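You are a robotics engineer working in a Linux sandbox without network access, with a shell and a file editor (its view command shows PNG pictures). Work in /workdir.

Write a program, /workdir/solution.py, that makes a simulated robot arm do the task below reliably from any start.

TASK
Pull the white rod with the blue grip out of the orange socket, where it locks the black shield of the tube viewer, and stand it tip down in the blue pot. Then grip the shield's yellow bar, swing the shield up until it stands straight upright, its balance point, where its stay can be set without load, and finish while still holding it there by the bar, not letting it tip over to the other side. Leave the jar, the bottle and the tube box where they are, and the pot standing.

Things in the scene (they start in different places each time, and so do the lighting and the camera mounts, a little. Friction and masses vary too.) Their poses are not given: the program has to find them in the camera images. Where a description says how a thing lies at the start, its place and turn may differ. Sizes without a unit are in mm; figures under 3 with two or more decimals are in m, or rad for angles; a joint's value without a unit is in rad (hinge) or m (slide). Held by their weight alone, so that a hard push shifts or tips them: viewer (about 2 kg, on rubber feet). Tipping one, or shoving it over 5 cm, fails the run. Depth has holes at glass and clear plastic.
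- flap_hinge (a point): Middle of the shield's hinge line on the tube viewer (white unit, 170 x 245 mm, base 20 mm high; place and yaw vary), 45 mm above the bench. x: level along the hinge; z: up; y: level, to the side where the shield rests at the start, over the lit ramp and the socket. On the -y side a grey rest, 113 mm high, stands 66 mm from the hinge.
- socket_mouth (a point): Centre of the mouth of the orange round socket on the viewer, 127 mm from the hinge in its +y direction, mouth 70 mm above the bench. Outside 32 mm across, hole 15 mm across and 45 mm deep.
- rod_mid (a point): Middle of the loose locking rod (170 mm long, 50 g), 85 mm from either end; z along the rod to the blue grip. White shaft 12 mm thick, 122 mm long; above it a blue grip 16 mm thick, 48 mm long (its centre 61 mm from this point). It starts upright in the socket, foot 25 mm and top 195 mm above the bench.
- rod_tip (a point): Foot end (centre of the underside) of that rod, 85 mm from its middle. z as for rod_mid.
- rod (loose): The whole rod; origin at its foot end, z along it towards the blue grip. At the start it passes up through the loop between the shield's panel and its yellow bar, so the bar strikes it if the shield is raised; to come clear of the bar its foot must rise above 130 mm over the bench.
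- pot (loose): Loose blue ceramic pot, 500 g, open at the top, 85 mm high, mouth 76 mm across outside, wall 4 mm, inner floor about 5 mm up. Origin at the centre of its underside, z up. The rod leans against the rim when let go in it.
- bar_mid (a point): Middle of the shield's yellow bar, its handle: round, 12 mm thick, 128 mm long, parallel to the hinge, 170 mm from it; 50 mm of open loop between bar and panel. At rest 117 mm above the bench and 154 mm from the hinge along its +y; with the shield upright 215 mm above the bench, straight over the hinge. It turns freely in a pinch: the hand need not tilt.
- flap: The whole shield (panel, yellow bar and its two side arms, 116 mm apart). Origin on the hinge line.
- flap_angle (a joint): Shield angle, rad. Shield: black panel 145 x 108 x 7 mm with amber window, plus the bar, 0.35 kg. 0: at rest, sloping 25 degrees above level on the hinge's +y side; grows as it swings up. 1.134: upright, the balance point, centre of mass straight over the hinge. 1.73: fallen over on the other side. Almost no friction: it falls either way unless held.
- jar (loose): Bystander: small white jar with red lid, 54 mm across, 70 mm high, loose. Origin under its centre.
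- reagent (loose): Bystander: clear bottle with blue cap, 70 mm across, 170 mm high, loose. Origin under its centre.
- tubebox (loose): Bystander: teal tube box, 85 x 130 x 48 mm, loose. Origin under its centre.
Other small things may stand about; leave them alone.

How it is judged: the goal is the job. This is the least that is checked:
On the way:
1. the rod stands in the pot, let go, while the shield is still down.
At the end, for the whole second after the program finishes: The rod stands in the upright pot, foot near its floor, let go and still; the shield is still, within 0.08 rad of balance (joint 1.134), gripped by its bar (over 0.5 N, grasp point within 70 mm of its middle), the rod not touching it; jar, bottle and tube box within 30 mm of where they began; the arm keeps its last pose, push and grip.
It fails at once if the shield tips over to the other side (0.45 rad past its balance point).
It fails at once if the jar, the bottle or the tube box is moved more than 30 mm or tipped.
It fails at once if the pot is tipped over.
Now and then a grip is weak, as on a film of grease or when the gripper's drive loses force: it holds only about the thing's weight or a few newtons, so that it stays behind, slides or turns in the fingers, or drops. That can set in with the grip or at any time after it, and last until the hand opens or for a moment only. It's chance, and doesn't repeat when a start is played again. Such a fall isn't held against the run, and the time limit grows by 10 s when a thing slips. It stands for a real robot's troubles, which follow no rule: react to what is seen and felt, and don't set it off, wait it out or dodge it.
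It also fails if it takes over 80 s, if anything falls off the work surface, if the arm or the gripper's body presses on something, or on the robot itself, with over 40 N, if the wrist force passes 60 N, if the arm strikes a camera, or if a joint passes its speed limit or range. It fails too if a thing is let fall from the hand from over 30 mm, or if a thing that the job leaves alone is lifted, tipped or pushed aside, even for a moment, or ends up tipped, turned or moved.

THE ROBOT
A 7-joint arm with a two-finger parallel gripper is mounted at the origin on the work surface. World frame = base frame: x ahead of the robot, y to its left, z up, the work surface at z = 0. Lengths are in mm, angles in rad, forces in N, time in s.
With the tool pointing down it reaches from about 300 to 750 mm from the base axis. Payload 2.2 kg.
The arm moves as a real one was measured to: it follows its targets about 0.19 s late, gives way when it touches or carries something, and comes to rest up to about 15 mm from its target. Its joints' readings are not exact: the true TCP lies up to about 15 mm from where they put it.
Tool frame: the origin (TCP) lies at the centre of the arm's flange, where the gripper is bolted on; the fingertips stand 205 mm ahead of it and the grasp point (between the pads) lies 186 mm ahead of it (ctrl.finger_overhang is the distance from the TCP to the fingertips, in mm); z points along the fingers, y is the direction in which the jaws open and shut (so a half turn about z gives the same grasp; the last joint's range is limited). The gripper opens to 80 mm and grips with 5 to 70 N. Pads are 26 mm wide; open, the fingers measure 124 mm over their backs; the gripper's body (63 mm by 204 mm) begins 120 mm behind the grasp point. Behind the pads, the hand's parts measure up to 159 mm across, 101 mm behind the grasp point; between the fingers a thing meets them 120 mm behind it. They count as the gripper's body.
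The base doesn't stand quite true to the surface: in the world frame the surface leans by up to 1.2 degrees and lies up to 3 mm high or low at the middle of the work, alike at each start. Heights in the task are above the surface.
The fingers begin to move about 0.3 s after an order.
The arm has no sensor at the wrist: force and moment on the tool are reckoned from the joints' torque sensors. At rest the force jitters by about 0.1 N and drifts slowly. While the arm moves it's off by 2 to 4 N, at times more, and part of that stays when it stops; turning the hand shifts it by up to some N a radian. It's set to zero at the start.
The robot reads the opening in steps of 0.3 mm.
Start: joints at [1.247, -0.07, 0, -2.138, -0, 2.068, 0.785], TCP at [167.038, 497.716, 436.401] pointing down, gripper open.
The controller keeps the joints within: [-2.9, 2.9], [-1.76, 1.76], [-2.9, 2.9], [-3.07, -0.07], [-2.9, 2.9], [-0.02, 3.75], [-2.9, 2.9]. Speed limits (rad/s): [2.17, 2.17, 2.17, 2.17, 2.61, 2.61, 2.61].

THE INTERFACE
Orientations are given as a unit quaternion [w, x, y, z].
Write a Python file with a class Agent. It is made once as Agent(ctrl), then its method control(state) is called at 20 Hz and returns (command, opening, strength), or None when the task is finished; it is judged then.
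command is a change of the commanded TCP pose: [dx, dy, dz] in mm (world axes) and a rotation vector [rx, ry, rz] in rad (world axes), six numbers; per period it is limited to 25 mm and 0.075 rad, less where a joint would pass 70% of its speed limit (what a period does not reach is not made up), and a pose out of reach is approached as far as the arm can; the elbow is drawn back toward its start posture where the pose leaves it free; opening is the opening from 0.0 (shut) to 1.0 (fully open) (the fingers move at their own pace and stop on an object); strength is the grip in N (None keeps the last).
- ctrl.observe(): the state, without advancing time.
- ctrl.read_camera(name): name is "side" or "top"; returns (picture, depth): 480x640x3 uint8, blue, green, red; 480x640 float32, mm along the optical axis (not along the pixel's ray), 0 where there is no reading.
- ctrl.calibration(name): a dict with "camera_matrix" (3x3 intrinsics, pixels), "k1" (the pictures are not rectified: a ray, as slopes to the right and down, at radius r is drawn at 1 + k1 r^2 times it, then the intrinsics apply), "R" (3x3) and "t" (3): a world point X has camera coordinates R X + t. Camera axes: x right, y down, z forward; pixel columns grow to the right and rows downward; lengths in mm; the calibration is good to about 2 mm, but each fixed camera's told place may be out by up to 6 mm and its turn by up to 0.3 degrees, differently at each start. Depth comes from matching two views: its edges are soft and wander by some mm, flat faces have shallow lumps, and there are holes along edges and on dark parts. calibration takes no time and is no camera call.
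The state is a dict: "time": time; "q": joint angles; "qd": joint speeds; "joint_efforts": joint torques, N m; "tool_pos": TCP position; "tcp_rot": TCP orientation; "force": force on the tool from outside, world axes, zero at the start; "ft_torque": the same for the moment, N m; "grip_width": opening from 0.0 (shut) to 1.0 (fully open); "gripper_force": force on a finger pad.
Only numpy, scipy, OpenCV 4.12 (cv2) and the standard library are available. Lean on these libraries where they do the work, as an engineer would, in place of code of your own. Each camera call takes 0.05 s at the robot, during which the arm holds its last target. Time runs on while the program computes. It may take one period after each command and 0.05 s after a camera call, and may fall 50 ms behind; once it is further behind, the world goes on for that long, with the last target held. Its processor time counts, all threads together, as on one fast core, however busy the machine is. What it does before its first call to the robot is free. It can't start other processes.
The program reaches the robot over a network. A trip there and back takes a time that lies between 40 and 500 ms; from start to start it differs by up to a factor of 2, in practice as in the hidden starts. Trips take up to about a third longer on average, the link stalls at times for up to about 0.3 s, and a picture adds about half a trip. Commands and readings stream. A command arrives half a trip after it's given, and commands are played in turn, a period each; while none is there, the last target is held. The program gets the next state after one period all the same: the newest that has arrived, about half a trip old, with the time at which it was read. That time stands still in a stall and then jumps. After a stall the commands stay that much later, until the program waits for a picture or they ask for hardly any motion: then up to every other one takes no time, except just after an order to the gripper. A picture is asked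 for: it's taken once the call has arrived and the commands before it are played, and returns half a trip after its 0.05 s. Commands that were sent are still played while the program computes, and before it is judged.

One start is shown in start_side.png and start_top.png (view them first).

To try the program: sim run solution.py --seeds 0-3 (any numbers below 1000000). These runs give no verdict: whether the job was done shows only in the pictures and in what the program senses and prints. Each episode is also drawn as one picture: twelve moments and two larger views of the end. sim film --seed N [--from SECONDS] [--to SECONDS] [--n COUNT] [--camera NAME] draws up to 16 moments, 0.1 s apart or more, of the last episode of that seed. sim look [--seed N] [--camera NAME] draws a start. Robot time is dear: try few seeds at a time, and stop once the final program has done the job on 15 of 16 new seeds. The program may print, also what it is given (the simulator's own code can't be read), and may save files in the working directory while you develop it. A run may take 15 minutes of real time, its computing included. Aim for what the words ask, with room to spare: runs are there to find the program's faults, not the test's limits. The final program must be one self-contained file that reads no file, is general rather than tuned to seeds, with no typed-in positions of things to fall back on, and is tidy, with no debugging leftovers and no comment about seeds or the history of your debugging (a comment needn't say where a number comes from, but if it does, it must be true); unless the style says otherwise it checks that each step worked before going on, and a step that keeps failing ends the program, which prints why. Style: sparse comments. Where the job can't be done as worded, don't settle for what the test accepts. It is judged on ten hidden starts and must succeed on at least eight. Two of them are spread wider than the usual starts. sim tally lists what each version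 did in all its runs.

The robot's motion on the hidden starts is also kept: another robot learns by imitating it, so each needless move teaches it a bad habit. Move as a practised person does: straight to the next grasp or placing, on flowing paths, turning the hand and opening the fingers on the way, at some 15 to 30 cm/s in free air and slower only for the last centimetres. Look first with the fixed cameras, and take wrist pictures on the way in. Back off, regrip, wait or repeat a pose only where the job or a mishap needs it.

View /workdir/start_side.png

View /workdir/start_top.png

```bash
cd /workdir; ls -la; sim --help; sim run --help; sim look --help; sim film --help; nproc; python3 -V; python3 -c "import matplotlib"
```

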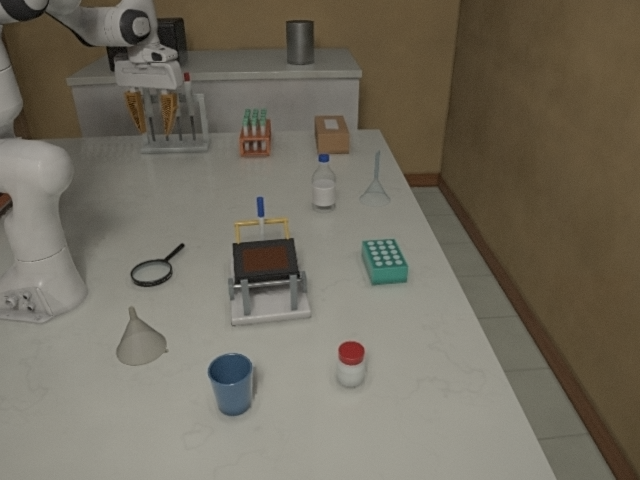

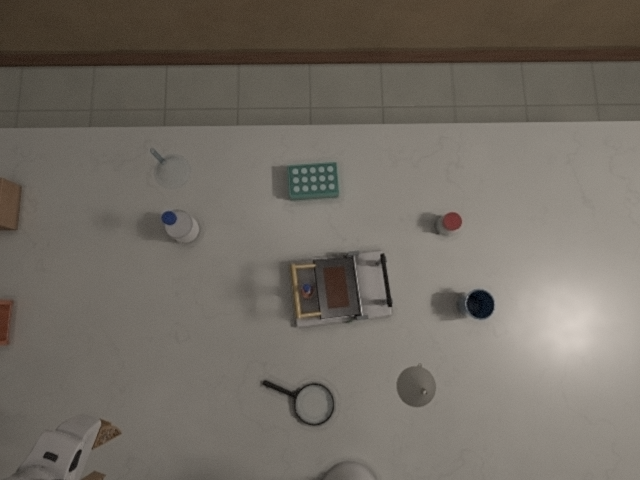

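```text
total 704
drwxr-xr-x  3 agent agent   4096 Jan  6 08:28 .
drwxr-xr-x 23 root  root    4096 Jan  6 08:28 ..
drwxr-xr-x  2 agent agent   4096 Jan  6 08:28 pics
-rw-r--r--  1 agent agent 360739 Jan  1  1970 start_side.png
-rw-r--r--  1 agent agent 343855 Jan  1  1970 start_top.png
usage: sim [-h] {run,look,film,tally} ...

positional arguments:
  {run,look,film,tally}

options:
  -h, --help            show this help message and exit
usage: sim run [-h] [--seeds SEEDS] [--film] program

positional arguments:
  program

options:
  -h, --help     show this help message and exit
  --seeds SEEDS
  --film
usage: sim look [-h] [--seed SEED] [--camera CAMERA]

options:
  -h, --help       show this help message and exit
  --seed SEED
  --camera CAMERA
usage: sim film [-h] [--seed SEED] [--from START] [--to STOP] [--n N]
                [--camera CAMERA]

options:
  -h, --help       show this help message and exit
  --seed SEED
  --from START
  --to STOP
  --n N
  --camera CAMERA
4
Python 3.13.15
Traceback (most recent call last):
  File "<string>", line 1, in <module>
    import matplotlib
ModuleNotFoundError: No module named 'matplotlib'
```

```bash
cd /workdir; mkdir -p data; cat > cap.py <<'E'
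import numpy as np, pickle, time, os
class Agent:
    def __init__(s, ctrl):
        s.c=ctrl
        d={'state':ctrl.observe()}
        for n in ('top','side'):
            d[n]=[ctrl.read_camera(n) for _ in range(2)]; d[n+'_cal']=ctrl.calibration(n)
        d['state2']=ctrl.observe()
        i=0
        while os.path.exists(f'/workdir/data/c{i}.pkl'): i+=1
        pickle.dump(d,open(f'/workdir/data/c{i}.pkl','wb'))
        print(i,d['state'],d['state2']['time'],d['top_cal'],d['side_cal'],[a for a in dir(ctrl) if a[0]!='_'])
    def control(s,st): return None
E
sim run cap.py --seeds 0-0; ls data pics
```

```text
seed 0: ran (2.06 s)
  peaks (forces smoothed over 0.04 s; joint_speed as a share of its limit): {'wrist_N': 0.03, 'joint_speed': 0.0}
  printed:
    0 {'time': 0.0, 'q': array([ 1.24699842e+00, -6.96089652e-02, -2.56955709e-04, -2.13760040e+00,
           -1.54585997e-07,  2.06782571e+00,  7.85003111e-01]), 'qd': array([-6.86196985e-04, -2.33804063e-04, -8.22491984e-04, -1.90420658e-04,
            2.07235573e-04,  8.88487845e-04,  8.36489959e-05]), 'joint_efforts': array([  0.35993727, -27.51817721,   0.3469428 ,  22.65989739,
             0.56956532,   2.39209722,   0.050208  ]), 'tool_pos': array([167.21918728, 497.8259717 , 436.31601236]), 'tcp_rot': array([ 4.11738160e-05,  8.11916024e-01,  5.83774240e-01, -7.24551985e-05]), 'force': array([0., 0., 0.]), 'ft_torque': array([-0.00301075, -0.00194746, -0.00452864]), 'gripper_force': 0.0, 'grip_width': 1.0} 0.7167 {'camera_matrix': array([[468.79878243,   0.        , 320.6825969 ],
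           [  0.        , 468.79878243, 231.76416599],
           [  0.        ,   0.        ,   1.        ]]), 'k1': 0.002286937999871848, 'R': array([[-0.00737243, -0.99985549,  0.01531836],
           [-0.98146797,  0.00430177, -0.19157798],
           [ 0.1914844 , -0.01644688, -0.98135785]]), 't': array([  70.2051905 ,  619.5307267 , 1120.81574713])} {'camera_matrix': array([[493.95192982,   0.        , 322.91706254],
           [  0.        , 493.95192982, 235.38660689],
           [  0.        ,   0.        ,   1.        ]]), 'k1': -0.09533779091070733, 'R': array([[ 0.99793653, -0.06159898,  0.01811768],
           [-0.01514767, -0.50006794, -0.86585368],
           [ 0.06239578,  0.86379258, -0.49996915]]), 't': array([-610.97576595,  127.77821008, 1090.00063201])} ['PlanningError', 'calibration', 'finger_overhang', 'observe', 'read_camera']
1 run
data:
c0.pkl

pics:
```

```bash
cd /workdir; sim run cap.py --seeds 1-11 | grep -E "^seed|^    [0-9]+ " | cut -c1-60; ls data pics; cat > v.py <<'E'
import pickle,cv2,numpy as np
D=[pickle.load(open(f'data/c{i}.pkl','rb')) for i in range(12)]
for n in('top','side'):
    cv2.imwrite(f'm_{n}.png',np.vstack([np.hstack([D[r*3+c][n][0][0] for c in range(3)]) for r in range(4)]))
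for d in D:
    print([(-d[n+'_cal']['R'].T@d[n+'_cal']['t']).round() for n in('top','side')],d['state2']['time'])
E
python3 v.py
```

View /workdir/m_top.png

View /workdir/m_side.png

```text
seed 1: ran (1.9 s)
    1 {'time': 0.0, 'q': array([ 1.24700044e+00, -6.96071146
seed 2: ran (1.97 s)
    2 {'time': 0.0, 'q': array([ 1.24700316e+00, -6.96070454
seed 3: ran (2.04 s)
    3 {'time': 0.0, 'q': array([ 1.24700120e+00, -6.96074088
seed 4: ran (2.07 s)
    4 {'time': 0.0, 'q': array([ 1.24700092e+00, -6.96070295
seed 5: ran (1.99 s)
    8 {'time': 0.0, 'q': array([ 1.24700135e+00, -6.96091708
seed 6: ran (1.9 s)
    5 {'time': 0.0, 'q': array([ 1.24699824e+00, -6.96095025
seed 7: ran (2.07 s)
    7 {'time': 0.0, 'q': array([ 1.24699898e+00, -6.96069607
seed 8: ran (1.87 s)
    6 {'time': 0.0, 'q': array([ 1.24700057e+00, -6.96083495
seed 9: ran (1.93 s)
    10 {'time': 0.0, 'q': array([ 1.24700300e+00, -6.9609962
seed 10: ran (2.07 s)
    9 {'time': 0.0, 'q': array([ 1.24700042e+00, -6.96050132
seed 11: ran (1.98 s)
    11 {'time': 0.0, 'q': array([ 1.24700288e+00, -6.9607799
data:
c0.pkl
c1.pkl
c10.pkl
c11.pkl
c2.pkl
c3.pkl
c4.pkl
c5.pkl
c6.pkl
c7.pkl
c8.pkl
c9.pkl

pics:
[array([ 394.,   86., 1218.]), array([ 544., -915.,  667.])] 0.7167
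[array([ 376.,   97., 1238.]), array([ 543., -901.,  681.])] 0.5667
[array([ 388.,  114., 1243.]), array([ 539., -897.,  703.])] 0.625
[array([ 401.,   97., 1245.]), array([ 523., -891.,  667.])] 0.7
[array([ 377.,   84., 1242.]), array([ 559., -928.,  696.])] 0.725
[array([ 413.,   83., 1232.]), array([ 544., -915.,  680.])] 0.5667
[array([ 408.,  105., 1234.]), array([ 558., -913.,  705.])] 0.55
[array([ 373.,   87., 1222.]), array([ 525., -919.,  687.])] 0.725
[array([ 386.,  109., 1229.]), array([ 526., -904.,  686.])] 0.65
[array([ 413.,   87., 1249.]), array([ 560., -896.,  706.])] 0.7333
[array([ 387.,   96., 1243.]), array([ 557., -898.,  689.])] 0.6
[array([ 383.,   89., 1249.]), array([ 550., -917.,  709.])] 0.6417
```

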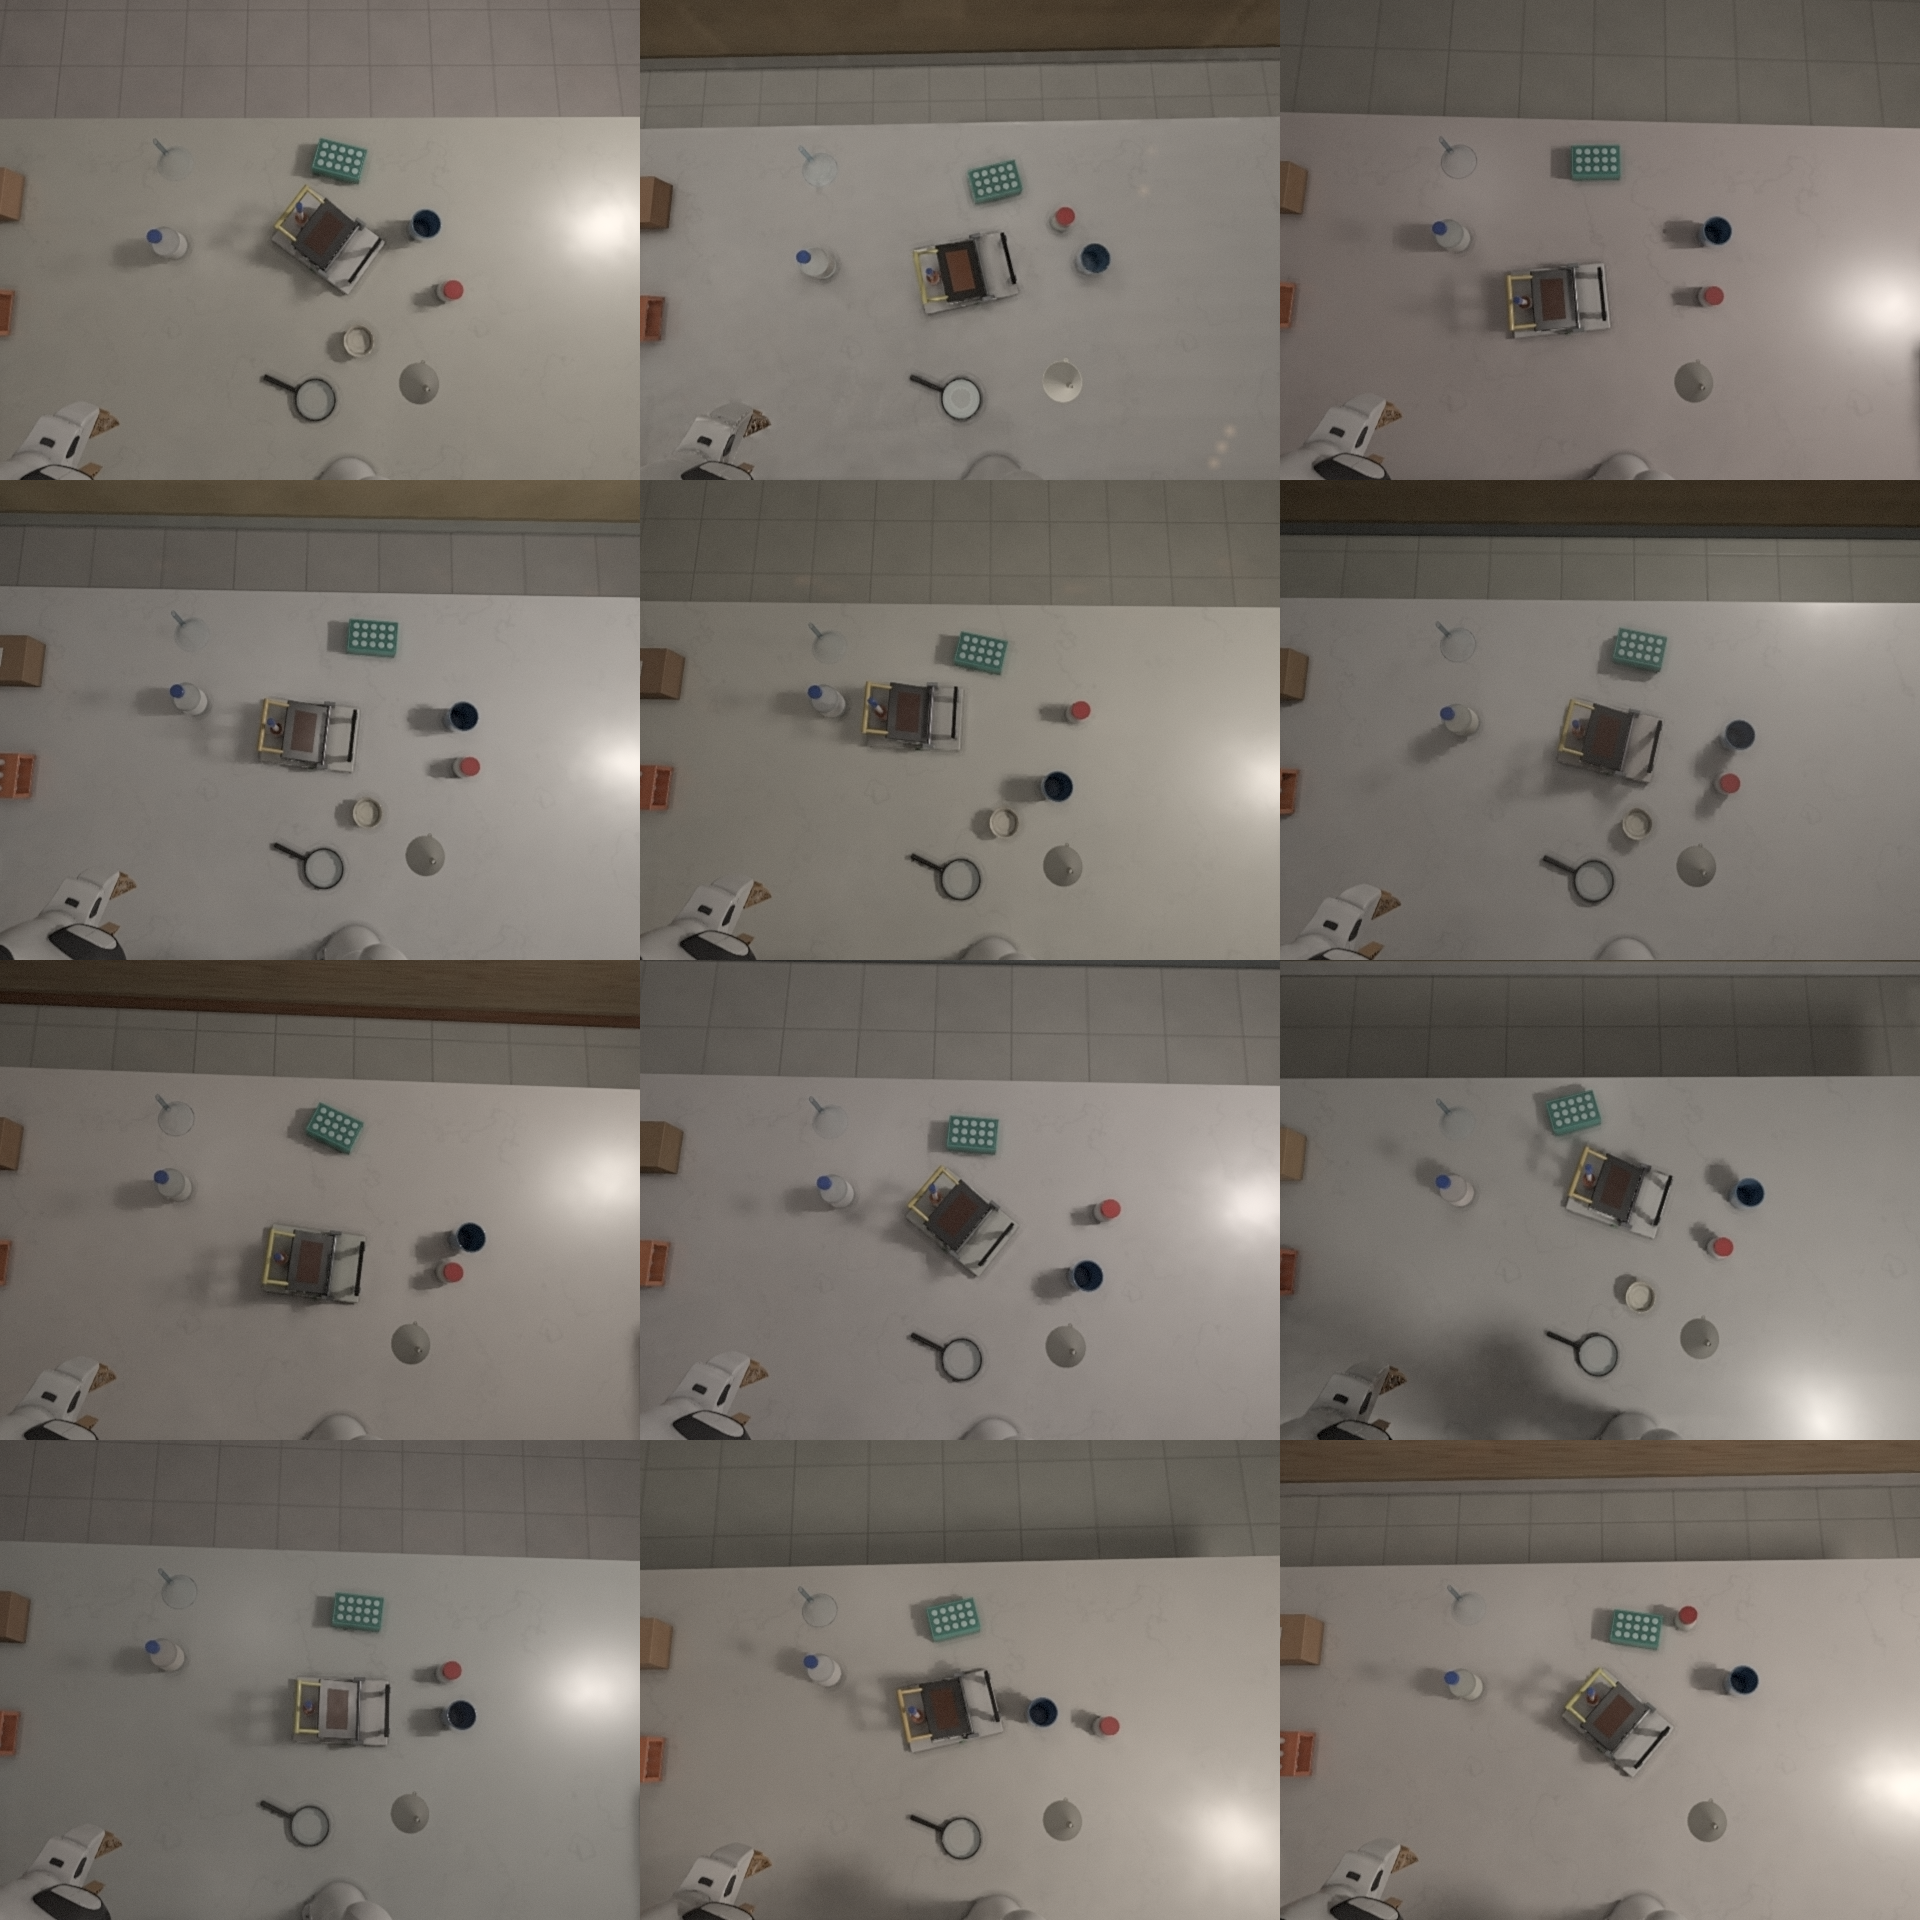

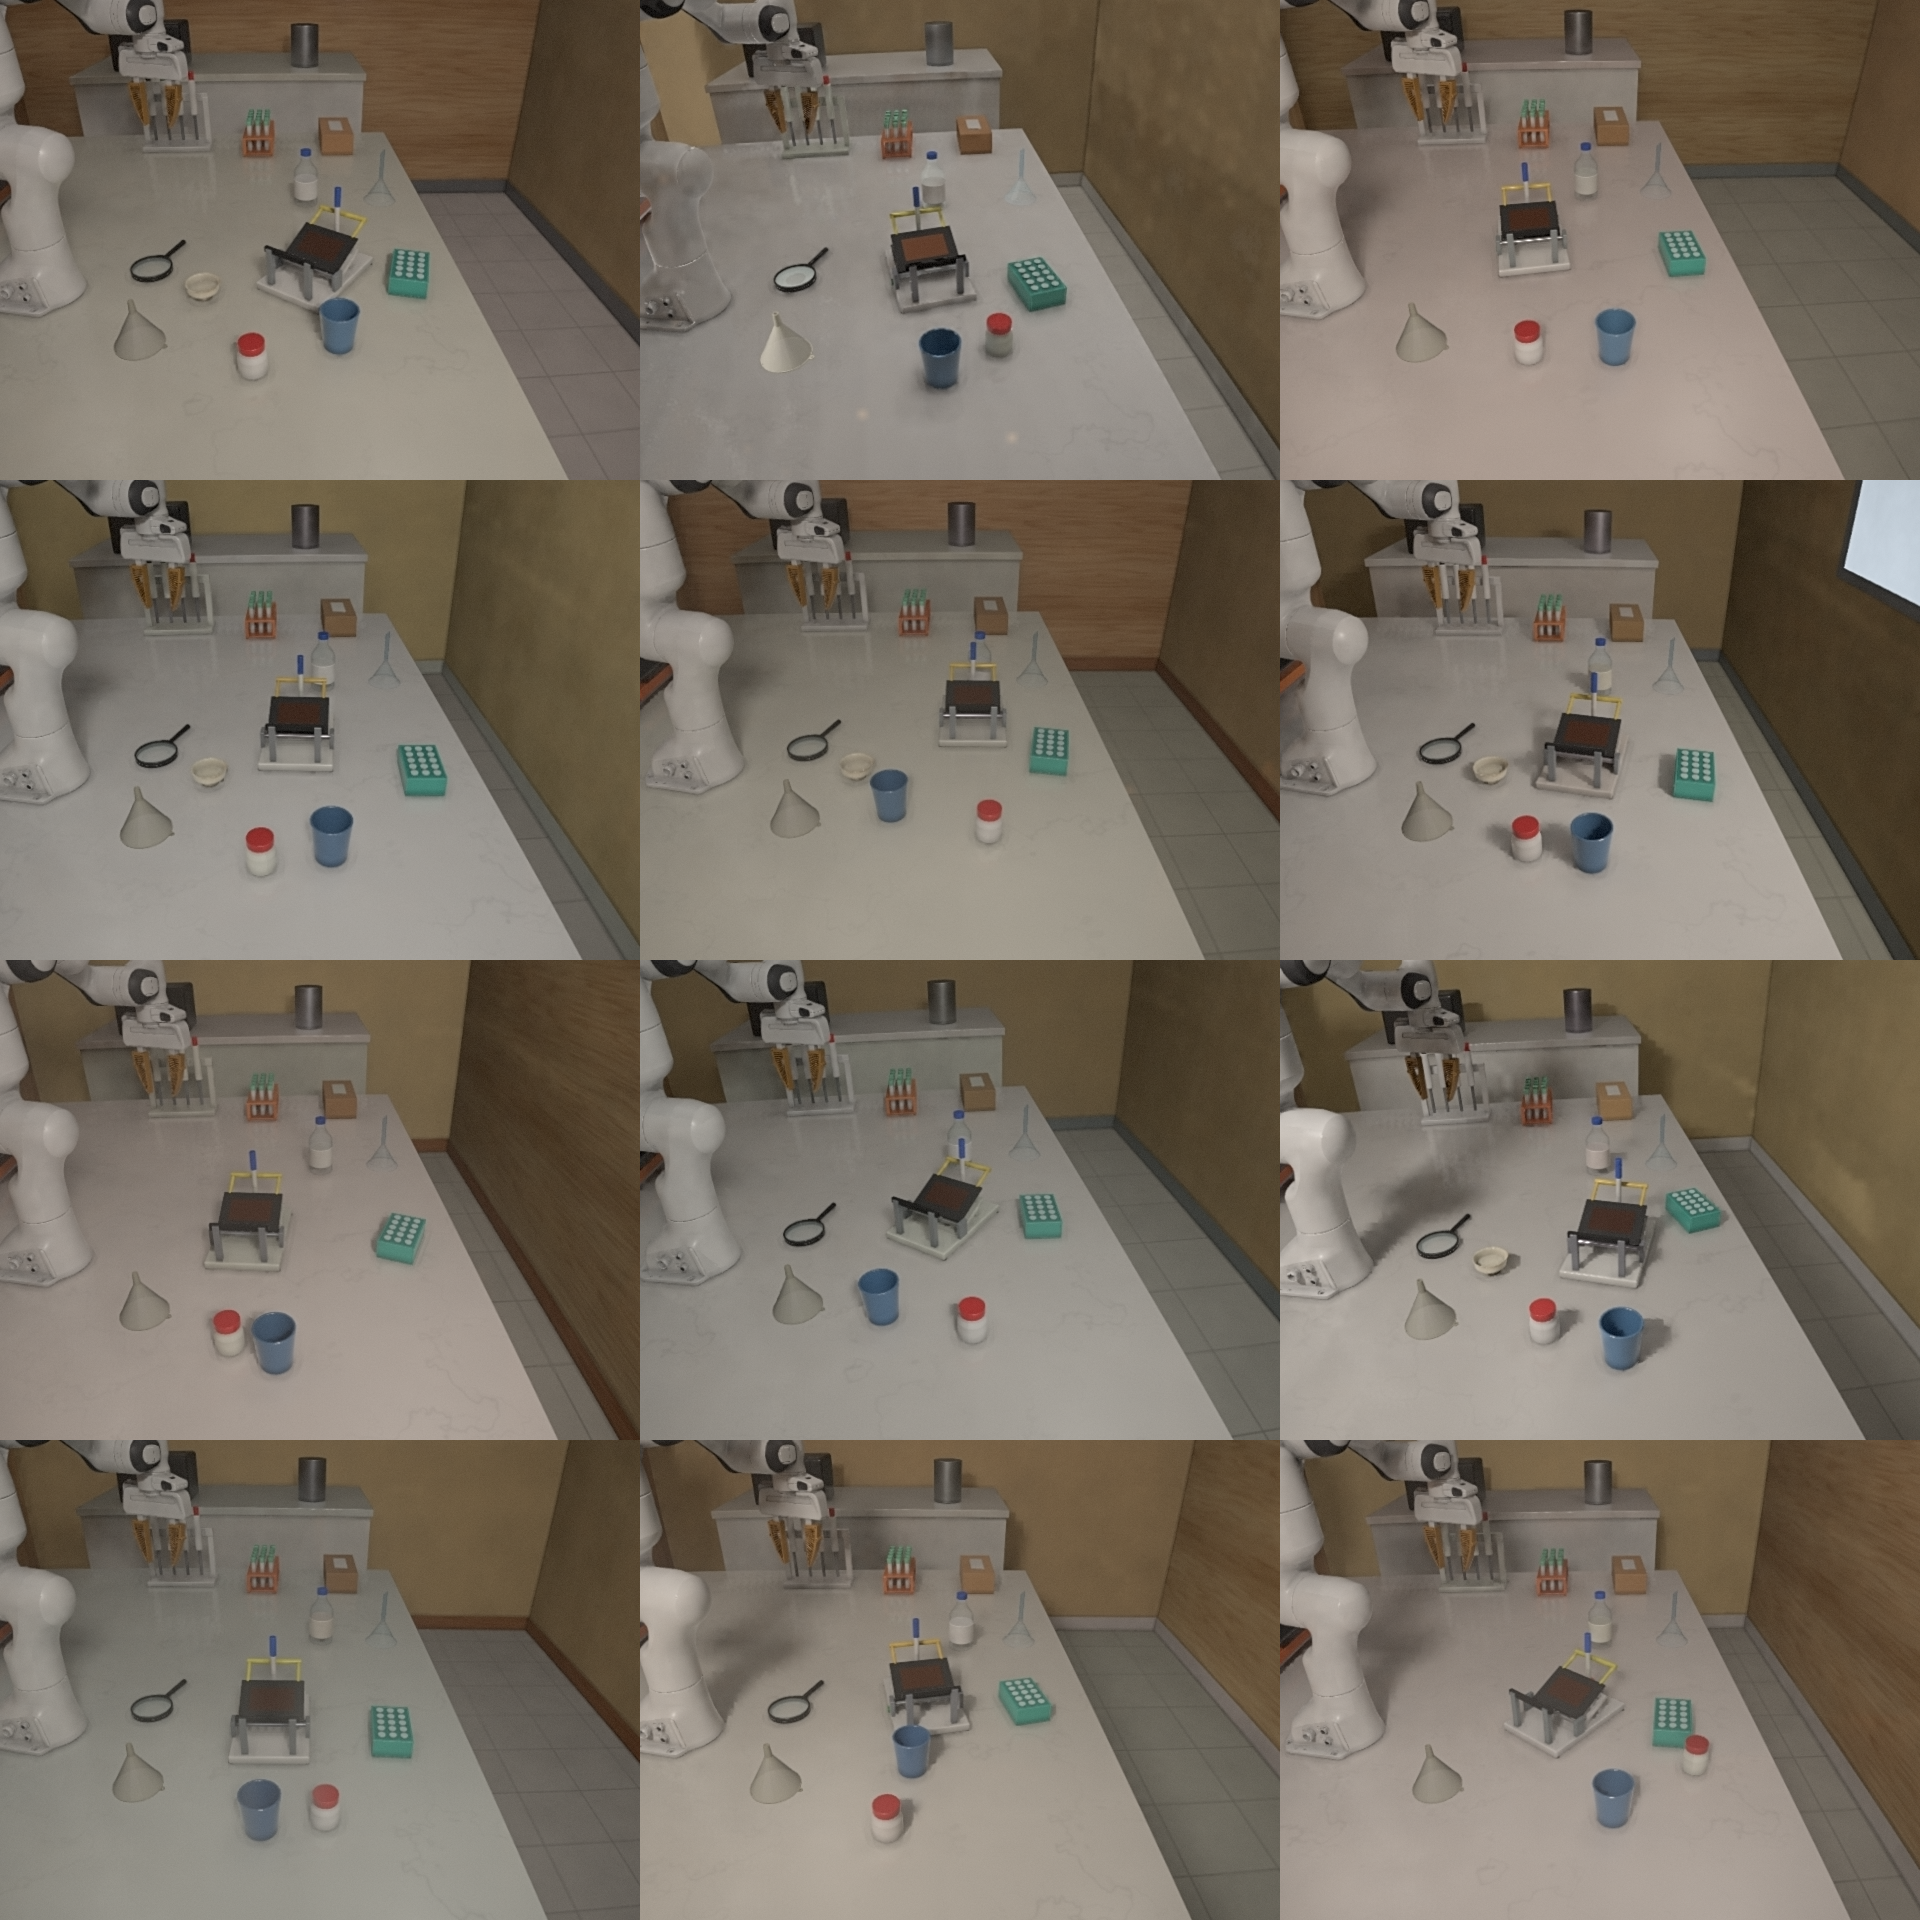

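```bash
cd /workdir; cat > g.py <<'E'
import pickle,cv2,numpy as np
def load(i): return pickle.load(open(f'data/c{i}.pkl','rb'))
def rays(cal):
    K=cal['camera_matrix'];u,v=np.meshgrid(np.arange(640.),np.arange(480.))
    p=cv2.undistortPoints(np.stack([u,v],-1).reshape(-1,1,2),K,np.array([cal['k1'],0,0,0.])).reshape(480,640,2)
    return np.dstack([p,np.ones((480,640))])
def cloud(dep,cal):
    P=(rays(cal)*dep[...,None]-cal['t'])@cal['R']; P[dep==0]=np.nan; return P
E
cat > v.py <<'E'
from g import *
rows=[]
for i,n,(x,y) in[(0,'top',(260,160)),(0,'side',(240,170)),(5,'top',(260,180)),(5,'side',(230,170))]:
    d=load(i);im,dep=d[n][0];P=cloud(dep,d[n+'_cal'])
    z=cv2.applyColorMap(np.clip(np.nan_to_num(P[...,2])*1.2+10,0,255).astype('u1'),cv2.COLORMAP_TURBO);z[dep==0]=0
    f=lambda a:cv2.resize(a[y:y+130 if n=='top' else y+200,x:x+200][:200],None,fx=4,fy=4,interpolation=cv2.INTER_NEAREST)
    rows.append(np.hstack([f(im),f(z)]))
cv2.imwrite('a.png',np.vstack(rows[:2]));cv2.imwrite('b.png',np.vstack(rows[2:]))
for i in range(12):
  d=load(i)
  for n in('top','side'):
    P=cloud(d[n][0][1],d[n+'_cal']);m=(abs(P[...,2])<20)&(P[...,0]>200)&(P[...,0]<800)&(abs(P[...,1])<450);Q=P[m]
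    for k in range(4):
        A=np.c_[Q[:,0]-500,Q[:,1],np.ones(len(Q))];c=np.linalg.lstsq(A,Q[:,2],rcond=None)[0];r=Q[:,2]-A@c;Q=Q[abs(r)<2.5*r.std()]
    print(i,n,np.degrees(c[:2]).round(2),c[2].round(1),r.std().round(2),end=' | ')
  print()
E
python3 v.py
```

View /workdir/a.png

View /workdir/b.png

```text
0 top [ 0.49 -0.71] 2.4 2.92 | 0 side [ 0.22 -0.68] 1.6 2.24 | 
1 top [ 0.44 -0.46] 0.9 3.05 | 1 side [ 0.44 -0.84] -1.3 2.21 | 
2 top [ 0.67 -0.76] 2.9 3.06 | 2 side [ 0.8  -0.68] 5.6 2.12 | 
3 top [ 0.46 -0.92] 8.0 3.01 | 3 side [ 0.5  -1.09] -7.3 2.12 | 
4 top [ 0.38 -0.77] 1.4 3.05 | 4 side [ 0.35 -0.66] 2.2 2.22 | 
5 top [ 0.51 -1.06] 3.1 2.94 | 5 side [ 0.78 -0.93] 7.1 2.18 | 
6 top [ 0.49 -0.78] 5.0 2.96 | 6 side [ 0.37 -0.92] -1.3 2.17 | 
7 top [ 0.68 -0.83] -1.0 2.98 | 7 side [ 0.48 -0.78] 6.1 2.18 | 
8 top [ 0.57 -0.79] 6.5 2.89 | 8 side [ 0.58 -0.63] 6.2 2.27 | 
9 top [ 0.47 -0.55] 0.2 3.06 | 9 side [ 0.38 -0.54] 9.0 2.17 | 
10 top [ 0.52 -0.83] 1.4 3.09 | 10 side [ 0.39 -0.57] 2.6 2.14 | 
11 top [ 0.34 -0.81] -1.3 3.02 | 11 side [ 0.55 -0.61] 6.4 2.19 |
```

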